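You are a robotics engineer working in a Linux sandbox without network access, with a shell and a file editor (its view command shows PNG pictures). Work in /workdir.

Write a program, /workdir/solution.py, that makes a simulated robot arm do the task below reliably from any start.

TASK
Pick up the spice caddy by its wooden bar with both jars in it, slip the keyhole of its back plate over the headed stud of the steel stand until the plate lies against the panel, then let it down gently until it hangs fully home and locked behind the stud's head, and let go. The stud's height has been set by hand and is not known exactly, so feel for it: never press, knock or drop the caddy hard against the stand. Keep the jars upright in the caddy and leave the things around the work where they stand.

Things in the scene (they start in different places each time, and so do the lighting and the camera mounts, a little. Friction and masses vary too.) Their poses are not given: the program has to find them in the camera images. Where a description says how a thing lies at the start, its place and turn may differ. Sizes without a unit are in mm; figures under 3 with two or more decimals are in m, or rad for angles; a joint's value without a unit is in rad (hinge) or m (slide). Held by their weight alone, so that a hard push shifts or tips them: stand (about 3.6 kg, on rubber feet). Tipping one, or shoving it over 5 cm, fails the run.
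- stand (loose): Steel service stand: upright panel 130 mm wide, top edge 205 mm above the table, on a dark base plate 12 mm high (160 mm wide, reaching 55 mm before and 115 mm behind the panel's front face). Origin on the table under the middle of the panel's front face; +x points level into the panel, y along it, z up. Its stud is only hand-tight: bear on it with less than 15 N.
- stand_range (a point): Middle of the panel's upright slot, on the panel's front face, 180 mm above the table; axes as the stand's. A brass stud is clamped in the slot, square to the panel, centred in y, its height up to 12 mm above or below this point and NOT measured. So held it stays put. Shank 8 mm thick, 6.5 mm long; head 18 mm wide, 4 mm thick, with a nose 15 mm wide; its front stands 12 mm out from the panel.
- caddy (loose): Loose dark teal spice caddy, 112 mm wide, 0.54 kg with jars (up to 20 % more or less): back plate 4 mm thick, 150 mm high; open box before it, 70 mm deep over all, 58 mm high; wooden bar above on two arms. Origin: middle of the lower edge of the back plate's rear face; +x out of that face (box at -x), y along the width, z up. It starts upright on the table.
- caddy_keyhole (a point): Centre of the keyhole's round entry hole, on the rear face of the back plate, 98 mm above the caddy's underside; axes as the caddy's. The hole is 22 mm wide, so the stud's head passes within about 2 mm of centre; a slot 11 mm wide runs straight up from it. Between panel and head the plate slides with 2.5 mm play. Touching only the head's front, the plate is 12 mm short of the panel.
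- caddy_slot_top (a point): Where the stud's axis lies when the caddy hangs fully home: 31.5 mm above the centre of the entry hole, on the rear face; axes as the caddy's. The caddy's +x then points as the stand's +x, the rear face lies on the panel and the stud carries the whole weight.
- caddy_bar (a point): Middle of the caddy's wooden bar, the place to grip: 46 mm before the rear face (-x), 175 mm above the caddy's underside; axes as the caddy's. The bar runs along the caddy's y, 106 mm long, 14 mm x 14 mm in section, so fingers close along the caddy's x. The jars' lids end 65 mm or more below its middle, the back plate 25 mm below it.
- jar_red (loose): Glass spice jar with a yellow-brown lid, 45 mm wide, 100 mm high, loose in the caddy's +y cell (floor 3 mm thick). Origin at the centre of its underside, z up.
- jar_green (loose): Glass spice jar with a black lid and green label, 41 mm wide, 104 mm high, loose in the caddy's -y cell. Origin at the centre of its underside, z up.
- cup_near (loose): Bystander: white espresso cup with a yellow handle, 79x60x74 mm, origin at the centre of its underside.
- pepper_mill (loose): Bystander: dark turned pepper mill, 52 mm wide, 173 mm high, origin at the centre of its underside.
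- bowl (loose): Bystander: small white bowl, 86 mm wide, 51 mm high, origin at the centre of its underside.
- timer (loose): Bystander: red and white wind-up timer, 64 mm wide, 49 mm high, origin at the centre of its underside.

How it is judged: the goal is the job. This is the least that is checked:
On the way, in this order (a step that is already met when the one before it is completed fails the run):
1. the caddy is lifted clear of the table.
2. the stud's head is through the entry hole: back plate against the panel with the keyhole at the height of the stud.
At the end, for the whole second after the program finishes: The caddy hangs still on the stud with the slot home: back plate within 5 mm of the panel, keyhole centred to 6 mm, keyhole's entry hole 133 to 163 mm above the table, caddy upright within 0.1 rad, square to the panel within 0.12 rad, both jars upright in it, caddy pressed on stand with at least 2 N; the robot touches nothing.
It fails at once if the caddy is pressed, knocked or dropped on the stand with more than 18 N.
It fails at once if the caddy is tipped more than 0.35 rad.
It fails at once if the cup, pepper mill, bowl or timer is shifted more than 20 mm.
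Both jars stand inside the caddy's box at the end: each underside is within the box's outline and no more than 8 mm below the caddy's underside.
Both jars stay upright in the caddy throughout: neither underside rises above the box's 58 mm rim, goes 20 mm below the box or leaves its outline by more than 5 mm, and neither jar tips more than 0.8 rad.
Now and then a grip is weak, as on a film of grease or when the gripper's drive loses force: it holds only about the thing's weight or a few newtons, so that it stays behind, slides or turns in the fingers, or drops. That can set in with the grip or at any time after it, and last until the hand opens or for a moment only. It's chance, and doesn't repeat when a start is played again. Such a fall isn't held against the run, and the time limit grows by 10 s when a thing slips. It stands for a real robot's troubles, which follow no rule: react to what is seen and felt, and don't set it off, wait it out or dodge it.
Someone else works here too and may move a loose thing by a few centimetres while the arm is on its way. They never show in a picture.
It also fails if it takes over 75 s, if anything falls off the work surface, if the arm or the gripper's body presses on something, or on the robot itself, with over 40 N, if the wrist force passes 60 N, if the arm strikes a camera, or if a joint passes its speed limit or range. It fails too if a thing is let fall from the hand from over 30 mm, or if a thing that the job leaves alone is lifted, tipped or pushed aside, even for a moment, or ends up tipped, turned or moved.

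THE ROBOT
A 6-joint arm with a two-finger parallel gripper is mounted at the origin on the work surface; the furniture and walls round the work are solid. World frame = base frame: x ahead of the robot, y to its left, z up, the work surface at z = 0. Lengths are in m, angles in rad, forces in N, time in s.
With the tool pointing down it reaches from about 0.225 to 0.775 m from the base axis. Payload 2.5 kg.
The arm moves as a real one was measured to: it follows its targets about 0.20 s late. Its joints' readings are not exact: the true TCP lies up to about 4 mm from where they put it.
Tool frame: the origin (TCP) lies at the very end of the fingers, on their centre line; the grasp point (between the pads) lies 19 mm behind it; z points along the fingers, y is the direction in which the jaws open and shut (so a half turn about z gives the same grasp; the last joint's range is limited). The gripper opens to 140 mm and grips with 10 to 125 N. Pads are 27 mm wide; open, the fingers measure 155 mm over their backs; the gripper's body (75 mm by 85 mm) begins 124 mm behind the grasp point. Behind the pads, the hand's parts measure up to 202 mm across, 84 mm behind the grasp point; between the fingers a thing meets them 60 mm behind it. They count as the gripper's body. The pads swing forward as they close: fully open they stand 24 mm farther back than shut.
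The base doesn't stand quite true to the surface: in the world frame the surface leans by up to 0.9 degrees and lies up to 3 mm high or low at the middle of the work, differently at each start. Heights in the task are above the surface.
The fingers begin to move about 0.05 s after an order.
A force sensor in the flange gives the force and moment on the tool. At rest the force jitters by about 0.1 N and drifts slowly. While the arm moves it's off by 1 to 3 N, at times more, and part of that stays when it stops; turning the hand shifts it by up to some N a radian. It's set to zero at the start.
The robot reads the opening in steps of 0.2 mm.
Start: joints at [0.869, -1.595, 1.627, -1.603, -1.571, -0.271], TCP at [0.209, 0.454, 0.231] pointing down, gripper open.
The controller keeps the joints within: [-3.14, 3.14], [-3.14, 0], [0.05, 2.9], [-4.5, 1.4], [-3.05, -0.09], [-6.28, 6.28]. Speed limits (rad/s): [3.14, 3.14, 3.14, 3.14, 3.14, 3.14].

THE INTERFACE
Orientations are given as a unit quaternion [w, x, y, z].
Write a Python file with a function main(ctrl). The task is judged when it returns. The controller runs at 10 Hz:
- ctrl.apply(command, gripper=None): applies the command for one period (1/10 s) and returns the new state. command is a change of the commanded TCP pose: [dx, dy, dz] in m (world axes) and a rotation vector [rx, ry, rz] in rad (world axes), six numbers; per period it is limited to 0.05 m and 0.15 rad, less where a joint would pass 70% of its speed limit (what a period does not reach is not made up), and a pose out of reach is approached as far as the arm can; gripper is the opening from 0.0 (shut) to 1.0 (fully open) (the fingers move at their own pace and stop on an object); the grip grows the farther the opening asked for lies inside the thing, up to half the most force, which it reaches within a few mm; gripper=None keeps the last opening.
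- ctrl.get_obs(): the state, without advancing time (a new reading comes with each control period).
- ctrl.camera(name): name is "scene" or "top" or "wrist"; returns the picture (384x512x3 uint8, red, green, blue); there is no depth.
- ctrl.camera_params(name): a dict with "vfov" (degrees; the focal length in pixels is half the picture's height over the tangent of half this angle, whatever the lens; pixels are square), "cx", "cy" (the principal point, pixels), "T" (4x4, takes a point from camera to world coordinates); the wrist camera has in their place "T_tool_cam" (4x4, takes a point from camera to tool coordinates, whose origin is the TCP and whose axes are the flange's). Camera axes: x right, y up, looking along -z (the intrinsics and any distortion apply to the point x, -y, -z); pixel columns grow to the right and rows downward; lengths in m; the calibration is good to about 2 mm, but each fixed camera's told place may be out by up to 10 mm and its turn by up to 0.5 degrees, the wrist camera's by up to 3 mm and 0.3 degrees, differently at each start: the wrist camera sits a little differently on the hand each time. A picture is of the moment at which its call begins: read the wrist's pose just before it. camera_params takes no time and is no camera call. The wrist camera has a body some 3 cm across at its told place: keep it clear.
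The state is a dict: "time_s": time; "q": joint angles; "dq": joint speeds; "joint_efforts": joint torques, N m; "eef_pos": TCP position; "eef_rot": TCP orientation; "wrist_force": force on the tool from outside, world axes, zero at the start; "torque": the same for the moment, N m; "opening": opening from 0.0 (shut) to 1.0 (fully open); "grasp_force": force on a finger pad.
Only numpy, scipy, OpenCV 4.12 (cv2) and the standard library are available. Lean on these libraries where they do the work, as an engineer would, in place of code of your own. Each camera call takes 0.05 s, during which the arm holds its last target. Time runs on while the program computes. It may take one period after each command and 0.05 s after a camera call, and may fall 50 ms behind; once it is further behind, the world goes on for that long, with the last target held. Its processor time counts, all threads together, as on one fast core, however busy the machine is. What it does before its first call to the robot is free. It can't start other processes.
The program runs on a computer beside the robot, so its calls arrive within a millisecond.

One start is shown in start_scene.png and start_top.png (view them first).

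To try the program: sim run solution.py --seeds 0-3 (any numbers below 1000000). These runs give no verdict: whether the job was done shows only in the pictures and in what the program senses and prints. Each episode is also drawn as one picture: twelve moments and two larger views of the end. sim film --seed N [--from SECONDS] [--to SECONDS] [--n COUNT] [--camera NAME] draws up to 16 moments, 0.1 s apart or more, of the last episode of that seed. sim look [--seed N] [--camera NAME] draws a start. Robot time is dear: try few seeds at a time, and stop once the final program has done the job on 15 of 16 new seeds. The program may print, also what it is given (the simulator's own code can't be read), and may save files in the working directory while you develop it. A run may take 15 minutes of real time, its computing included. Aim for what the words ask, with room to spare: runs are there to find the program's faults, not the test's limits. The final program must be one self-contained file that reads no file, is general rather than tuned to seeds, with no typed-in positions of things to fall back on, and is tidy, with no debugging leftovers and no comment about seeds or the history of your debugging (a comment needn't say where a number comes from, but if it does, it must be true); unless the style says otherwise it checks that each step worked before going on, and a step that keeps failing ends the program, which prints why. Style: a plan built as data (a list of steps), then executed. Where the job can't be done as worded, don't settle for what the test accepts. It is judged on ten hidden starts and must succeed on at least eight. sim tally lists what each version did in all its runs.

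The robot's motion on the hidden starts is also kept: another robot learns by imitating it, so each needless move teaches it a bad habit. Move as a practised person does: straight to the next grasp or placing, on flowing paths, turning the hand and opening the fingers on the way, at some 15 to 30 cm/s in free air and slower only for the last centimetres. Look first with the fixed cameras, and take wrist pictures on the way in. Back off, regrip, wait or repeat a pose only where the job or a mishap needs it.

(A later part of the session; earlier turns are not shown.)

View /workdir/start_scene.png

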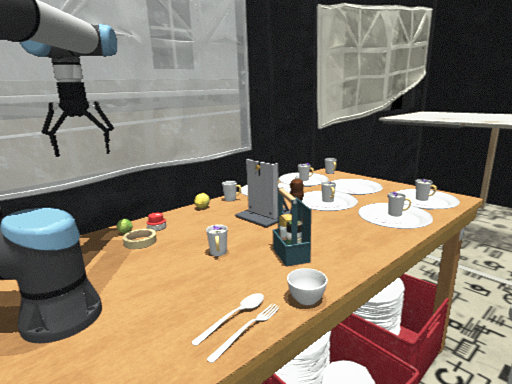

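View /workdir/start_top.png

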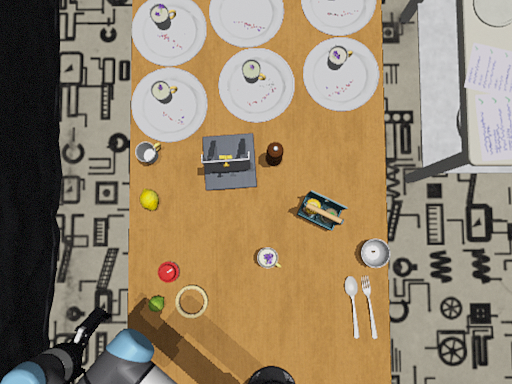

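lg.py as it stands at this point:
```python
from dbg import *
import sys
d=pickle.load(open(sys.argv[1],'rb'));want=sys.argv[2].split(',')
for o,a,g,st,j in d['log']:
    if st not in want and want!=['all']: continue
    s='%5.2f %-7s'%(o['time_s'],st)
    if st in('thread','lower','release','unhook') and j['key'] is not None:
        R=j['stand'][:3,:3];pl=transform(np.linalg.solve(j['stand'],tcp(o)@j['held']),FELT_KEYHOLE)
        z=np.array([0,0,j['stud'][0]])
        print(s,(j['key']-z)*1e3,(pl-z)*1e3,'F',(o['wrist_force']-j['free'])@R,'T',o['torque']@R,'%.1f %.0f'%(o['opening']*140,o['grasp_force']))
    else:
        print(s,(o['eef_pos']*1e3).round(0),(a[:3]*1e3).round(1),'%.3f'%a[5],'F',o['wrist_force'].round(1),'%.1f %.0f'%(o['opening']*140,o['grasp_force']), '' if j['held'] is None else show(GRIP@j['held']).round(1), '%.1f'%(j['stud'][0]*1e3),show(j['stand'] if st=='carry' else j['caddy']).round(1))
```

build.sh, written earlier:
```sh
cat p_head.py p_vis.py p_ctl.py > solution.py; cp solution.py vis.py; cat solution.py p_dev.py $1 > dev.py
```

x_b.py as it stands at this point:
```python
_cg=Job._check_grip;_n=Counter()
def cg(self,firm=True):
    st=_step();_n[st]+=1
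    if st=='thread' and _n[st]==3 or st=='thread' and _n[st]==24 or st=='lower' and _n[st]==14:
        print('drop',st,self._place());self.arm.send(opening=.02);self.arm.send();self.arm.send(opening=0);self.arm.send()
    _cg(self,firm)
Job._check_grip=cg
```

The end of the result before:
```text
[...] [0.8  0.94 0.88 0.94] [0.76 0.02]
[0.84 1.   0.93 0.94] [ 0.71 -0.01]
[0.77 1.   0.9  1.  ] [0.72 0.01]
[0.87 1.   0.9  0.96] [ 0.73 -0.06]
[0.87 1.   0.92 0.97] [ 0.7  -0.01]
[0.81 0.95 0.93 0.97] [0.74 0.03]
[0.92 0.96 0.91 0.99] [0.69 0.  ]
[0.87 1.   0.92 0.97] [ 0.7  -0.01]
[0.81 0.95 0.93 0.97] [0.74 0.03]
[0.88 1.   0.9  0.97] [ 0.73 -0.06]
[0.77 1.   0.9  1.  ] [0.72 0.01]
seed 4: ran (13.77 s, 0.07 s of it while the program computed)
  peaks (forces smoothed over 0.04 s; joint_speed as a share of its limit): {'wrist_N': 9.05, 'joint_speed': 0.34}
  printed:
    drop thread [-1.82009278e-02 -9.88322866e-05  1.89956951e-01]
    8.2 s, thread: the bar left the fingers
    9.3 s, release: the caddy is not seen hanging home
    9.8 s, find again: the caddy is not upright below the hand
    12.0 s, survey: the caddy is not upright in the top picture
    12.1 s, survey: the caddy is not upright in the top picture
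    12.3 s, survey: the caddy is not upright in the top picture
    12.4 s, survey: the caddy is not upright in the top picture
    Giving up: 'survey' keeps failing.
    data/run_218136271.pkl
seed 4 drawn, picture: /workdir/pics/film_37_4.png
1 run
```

```bash
cd /workdir; sim film --seed 4 --from 7.6 --to 9.1 --n 16 --camera scene
```

View /workdir/pics/film_37_4.png

```text
picture: /workdir/pics/part_0_4.png
```

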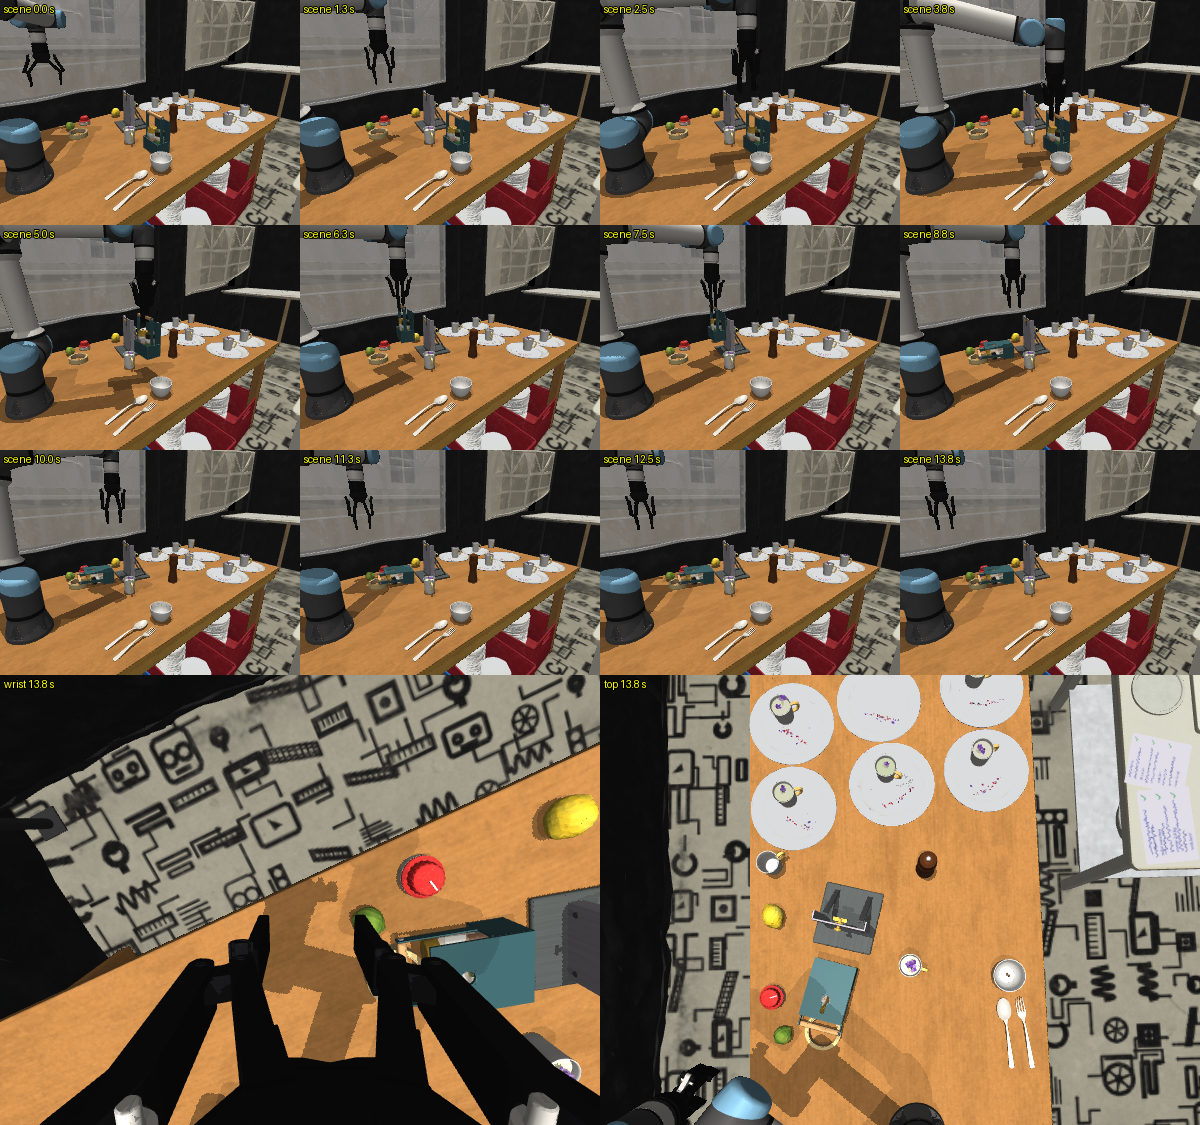

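```bash
cd /workdir; sed -i "s/if st=='thread' and _n\[st\]==3 or st=='thread' and _n\[st\]==24 or/if st=='carry' and _n[st]==3 or st=='thread' and _n[st]==22 or/" x_b.py; sh build.sh x_b.py; sim run dev.py --seeds 5
```

```text
seed 5: ran (15.25 s)
  peaks (forces smoothed over 0.04 s; joint_speed as a share of its limit): {'wrist_N': 12.65, 'joint_speed': 0.28}
  printed:
    drop carry [0.12168528 0.45432042 0.10339793]
    4.1 s, carry: the caddy is slipping in the fingers
    drop thread [-0.00302729  0.00019269  0.18011951]
    12.8 s, thread: the bar left the fingers
    13.9 s: the caddy hangs home on the stud.
    data/run_218284028.pkl
seed 5 drawn, picture: /workdir/pics/film_38_5.png
1 run
```

```bash
cd /workdir; python3 lg.py data/run_218284028.pkl all | awk '$1>3.3 && $1<5.8 || $1>12.1' | cut -c1-170; sed -i "s/_n\[st\]==22/_n[st]==17/; s/_n\[st\]==3 or/_n[st]==-3 or/" x_b.py; sh build.sh x_b.py; sim run dev.py --seeds 7
```

View /workdir/pics/film_38_5.png

```text
 3.35 grip    [613. 214. 158.] [0. 0. 0.] 0.000 F [-3.  -0.4  6.2] 11.5 63  180.0 [657.2 202.4   1.5   1.   -0.1 -18.2]
 3.45 carry   [612. 214. 158.] [0.  0.  3.8] 0.000 F [-1.5 -0.4  1.6] 11.5 62 [-0.1 -0.2 -0.7 -0.   0.  -0. ] 180.0 [ 479.4 -235.2    0.     0.     0.    -7.3]
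 3.60 carry   [612. 214. 160.] [-0.2  0.   6.3] 0.002 F [-0.6 -0.2 -5.4] 11.5 61 [ 0.3 -0.1 -0.6  0.1  0.  -0.2] 180.0 [ 479.4 -235.2    0.     0.     0.    -7.3]
 3.70 carry   [612. 214. 164.] [-0.1  0.  20.5] 0.001 F [-0.1 -0.1 -6.7] 11.5 61 [ 0.3 -0.1 -0.6  0.1  0.  -0.2] 180.0 [ 479.4 -235.2    0.     0.     0.    -7.3]
 3.80 carry   [612. 214. 175.] [0. 0. 0.] 0.000 F [ 0.2 -0.8  0.6] 19.3 0 [ 0.3 -0.1 -0.6  0.1  0.  -0.2] 180.0 [ 479.4 -235.2    0.     0.     0.    -7.3]
 3.90 carry   [613. 214. 183.] [0. 0. 0.] 0.000 F [-0.1 -0.   0. ] 19.9 0 [ 0.3 -0.1 -0.6  0.1  0.  -0.2] 180.0 [ 479.4 -235.2    0.     0.     0.    -7.3]
 4.00 carry   [612. 214. 186.] [0. 0. 0.] 0.000 F [-0.4 -0.5 -3.9] 10.7 34 [ 0.3 -0.1 -0.6  0.1  0.  -0.2] 180.0 [ 479.4 -235.2    0.     0.     0.    -7.3]
 4.10 carry   [612. 214. 187.] [0. 0. 0.] 0.000 F [-0.2 -0.2 -4.6] 8.4 62 [ 0.3 -0.1 -0.6  0.1  0.  -0.2] 180.0 [ 479.4 -235.2    0.     0.     0.    -7.3]
 4.30 set_down [612. 214. 187.] [ 0.   0.  -1.5] 0.000 F [-0.3 -0.4 -4.6] 8.4 62 [ -4.8  -0.9 -28.5   0.2   1.6  -0.3] 180.0 [651.9 203.4   2.3   1.1   1.5 -18.3]
 4.40 set_down [612. 214. 187.] [ 0.   0.  -1.5] 0.000 F [-0.  -0.5 -3.3] 8.4 62 [ -4.8  -0.9 -28.5   0.2   1.6  -0.3] 180.0 [651.9 203.3   2.8   1.1   1.5 -18.3]
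 4.50 set_down [612. 214. 186.] [ 0.   0.  -1.5] 0.000 F [-3.6 -0.7  9.7] 8.4 64 [ -4.8  -0.9 -28.5   0.2   1.6  -0.3] 180.0 [651.8 203.3   2.1   1.1   1.6 -18.3]
 4.60 find_again [612. 214. 186.] [-0.   0.1  2.8] -0.000 F [-0.1 -0.7 -0.2] 18.3 0 [ -4.8  -0.9 -28.5   0.2   1.6  -0.3] 180.0 [652.3 203.4   1.8   1.1   1.5 -18.3]
 4.70 find_again [612. 214. 185.] [0. 0. 0.] 0.000 F [-0.2 -0.7  0.4] 43.2 0 [ -4.8  -0.9 -28.5   0.2   1.6  -0.3] 180.0 [652.3 203.4   1.8   1.1   1.5 -18.3]
 4.80 find_again [612. 214. 186.] [0. 0. 0.] 0.000 F [-0.1 -0.5 -0.2] 59.9 0 [ -4.8  -0.9 -28.5   0.2   1.6  -0.3] 180.0 [652.3 203.4   1.8   1.1   1.5 -18.3]
 4.90 find_again [612. 214. 186.] [0. 0. 0.] 0.000 F [-0.1 -0.4  0.1] 59.9 0 [ -4.8  -0.9 -28.5   0.2   1.6  -0.3] 180.0 [652.3 203.4   1.8   1.1   1.5 -18.3]
 5.05 reach   [612. 214. 186.] [-0.6  0.1 -3.5] -0.001 F [-0.3 -0.5  0.2] 59.9 0 [ -4.8  -0.9 -28.5   0.2   1.6  -0.3] 180.0 [652.5 203.1   1.9   1.   -0.2 -18.4]
 5.20 reach   [612. 214. 183.] [ -1.8   0.4 -10.9] -0.005 F [-0.2 -0.3  1. ] 59.9 0 [ -4.8  -0.9 -28.5   0.2   1.6  -0.3] 180.0 [652.6 203.1   1.9   1.   -0.2 -18.4]
 5.35 reach   [611. 215. 176.] [-1.4  0.2 -8.3] -0.001 F [ 0.  -0.1  0.2] 59.9 0 [ -4.8  -0.9 -28.5   0.2   1.6  -0.3] 180.0 [652.5 202.9   1.6   1.   -0.2 -18.4]
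 5.45 reach   [610. 215. 170.] [-1.   0.1 -5.9] -0.000 F [ 0.  -0.5 -0.5] 59.9 0 [ -4.8  -0.9 -28.5   0.2   1.6  -0.3] 180.0 [652.5 202.9   1.6   1.   -0.2 -18.4]
 5.55 reach   [608. 215. 163.] [-0.   0.  -0.3] -0.000 F [ 0.3 -0.5 -0.7] 59.9 0 [ -4.8  -0.9 -28.5   0.2   1.6  -0.3] 180.0 [652.5 202.9   1.6   1.   -0.2 -18.4]
 5.65 grip    [608. 215. 160.] [0. 0. 0.] 0.000 F [-0.6 -0.5 -0.5] 59.9 0 [ -4.8  -0.9 -28.5   0.2   1.6  -0.3] 180.0 [652.5 202.9   1.6   1.   -0.2 -18.4]
 5.75 grip    [608. 215. 158.] [0. 0. 0.] 0.000 F [ 0.2 -0.4  0.1] 50.1 0 [ -4.8  -0.9 -28.5   0.2   1.6  -0.3] 180.0 [652.5 202.9   1.6   1.   -0.2 -18.4]
12.20 thread  [-2.95  0.    0.  ] [-4.38  0.2  -0.01] F [ 0.15 -0.31  0.06] T [-0.09  0.1   0.  ] 11.5 62
12.30 thread  [-2.15  0.    0.  ] [-3.78  0.16  0.03] F [-0.36 -0.14 -0.07] T [-0.1   0.11  0.  ] 11.5 62
12.40 thread  [-1.35  0.    0.  ] [-3.03  0.19  0.04] F [ 0.06 -0.45  0.2 ] T [-0.09  0.1   0.01] 11.5 62
12.50 thread  [-1.35  0.    0.  ] [-2.2   0.08  0.16] F [ 0.21 -0.32  4.92] T [-0.1   0.01  0.01] 19.3 0
12.60 thread  [-1.35  0.    0.  ] [-1.63 -0.    0.48] F [-0.03 -0.35  4.87] T [-0.11  0.06  0.01] 19.9 0
12.70 thread  [-1.35  0.    0.  ] [-1.46 -0.02  0.46] F [-0.14 -0.36  4.96] T [-0.1   0.05  0.01] 10.1 0
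12.80 thread  [-1.35  0.    0.  ] [-1.36 -0.02  0.48] F [ 0.03 -0.48  5.  ] T [-0.11  0.06 -0.  ] 0.0 0
12.90 release [-1.35  0.    0.  ] [-1.35  0.01  0.51] F [-0.39 -0.34  5.01] T [-0.1   0.06  0.01] 9.9 0
13.00 release [-1.35  0.    0.  ] [-1.34 -0.04  0.5 ] F [-0.09 -0.46  4.94] T [-0.11  0.05  0.01] 34.8 0
13.10 release [-1.35  0.    0.  ] [-1.41  0.03  0.62] F [-0.42 -0.15  4.58] T [-0.11  0.07  0.01] 45.0 0
13.20 release [-1.35  0.    0.  ] [-1.46  0.06  2.56] F [ 0.16 -0.01  3.46] T [-0.09  0.04  0.02] 45.0 0
13.30 release [-1.35  0.    0.  ] [-1.49  0.18  8.7 ] F [-0.05  0.02  3.66] T [-0.09  0.02  0.01] 45.0 0
13.40 release [-1.35  0.    0.  ] [-1.35  0.22 20.07] F [-0.19  0.05  4.54] T [-0.09  0.04  0.01] 45.0 0
13.50 release [-1.35  0.    0.  ] [-1.18  0.27 33.56] F [ 0.15 -0.31  4.94] T [-0.09  0.02  0.  ] 45.0 0
13.60 release [-1.35  0.    0.  ] [-1.17  0.42 45.95] F [-0.06  0.24  5.2 ] T [-0.08  0.02  0.01] 45.0 0
13.70 release [-1.35  0.    0.  ] [-1.21  0.55 56.09] F [ 0.18 -0.1   4.45] T [-0.09  0.03  0.  ] 45.0 0
13.80 release [-1.35  0.    0.  ] [-1.28  0.78 63.93] F [ 0.2  -0.17  4.88] T [-0.08  0.01  0.01] 45.0 0
13.90 release [-1.35  0.    0.  ] [-1.34  0.85 69.73] F [ 0.33 -0.05  5.06] T [-0.1   0.03  0.02] 45.0 0
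seed 7: ran (14.55 s)
  peaks (forces smoothed over 0.04 s; joint_speed as a share of its limit): {'wrist_N': 10.75, 'joint_speed': 0.48}
  printed:
    drop thread [-7.43301113e-03  3.81593780e-05  1.86586981e-01]
    drop lower [6.39406098e-04 7.33561057e-05 1.64990931e-01]
    13.2 s: the caddy hangs home on the stud.
    data/run_218424026.pkl
seed 7 drawn, picture: /workdir/pics/film_39_7.png
1 run
```

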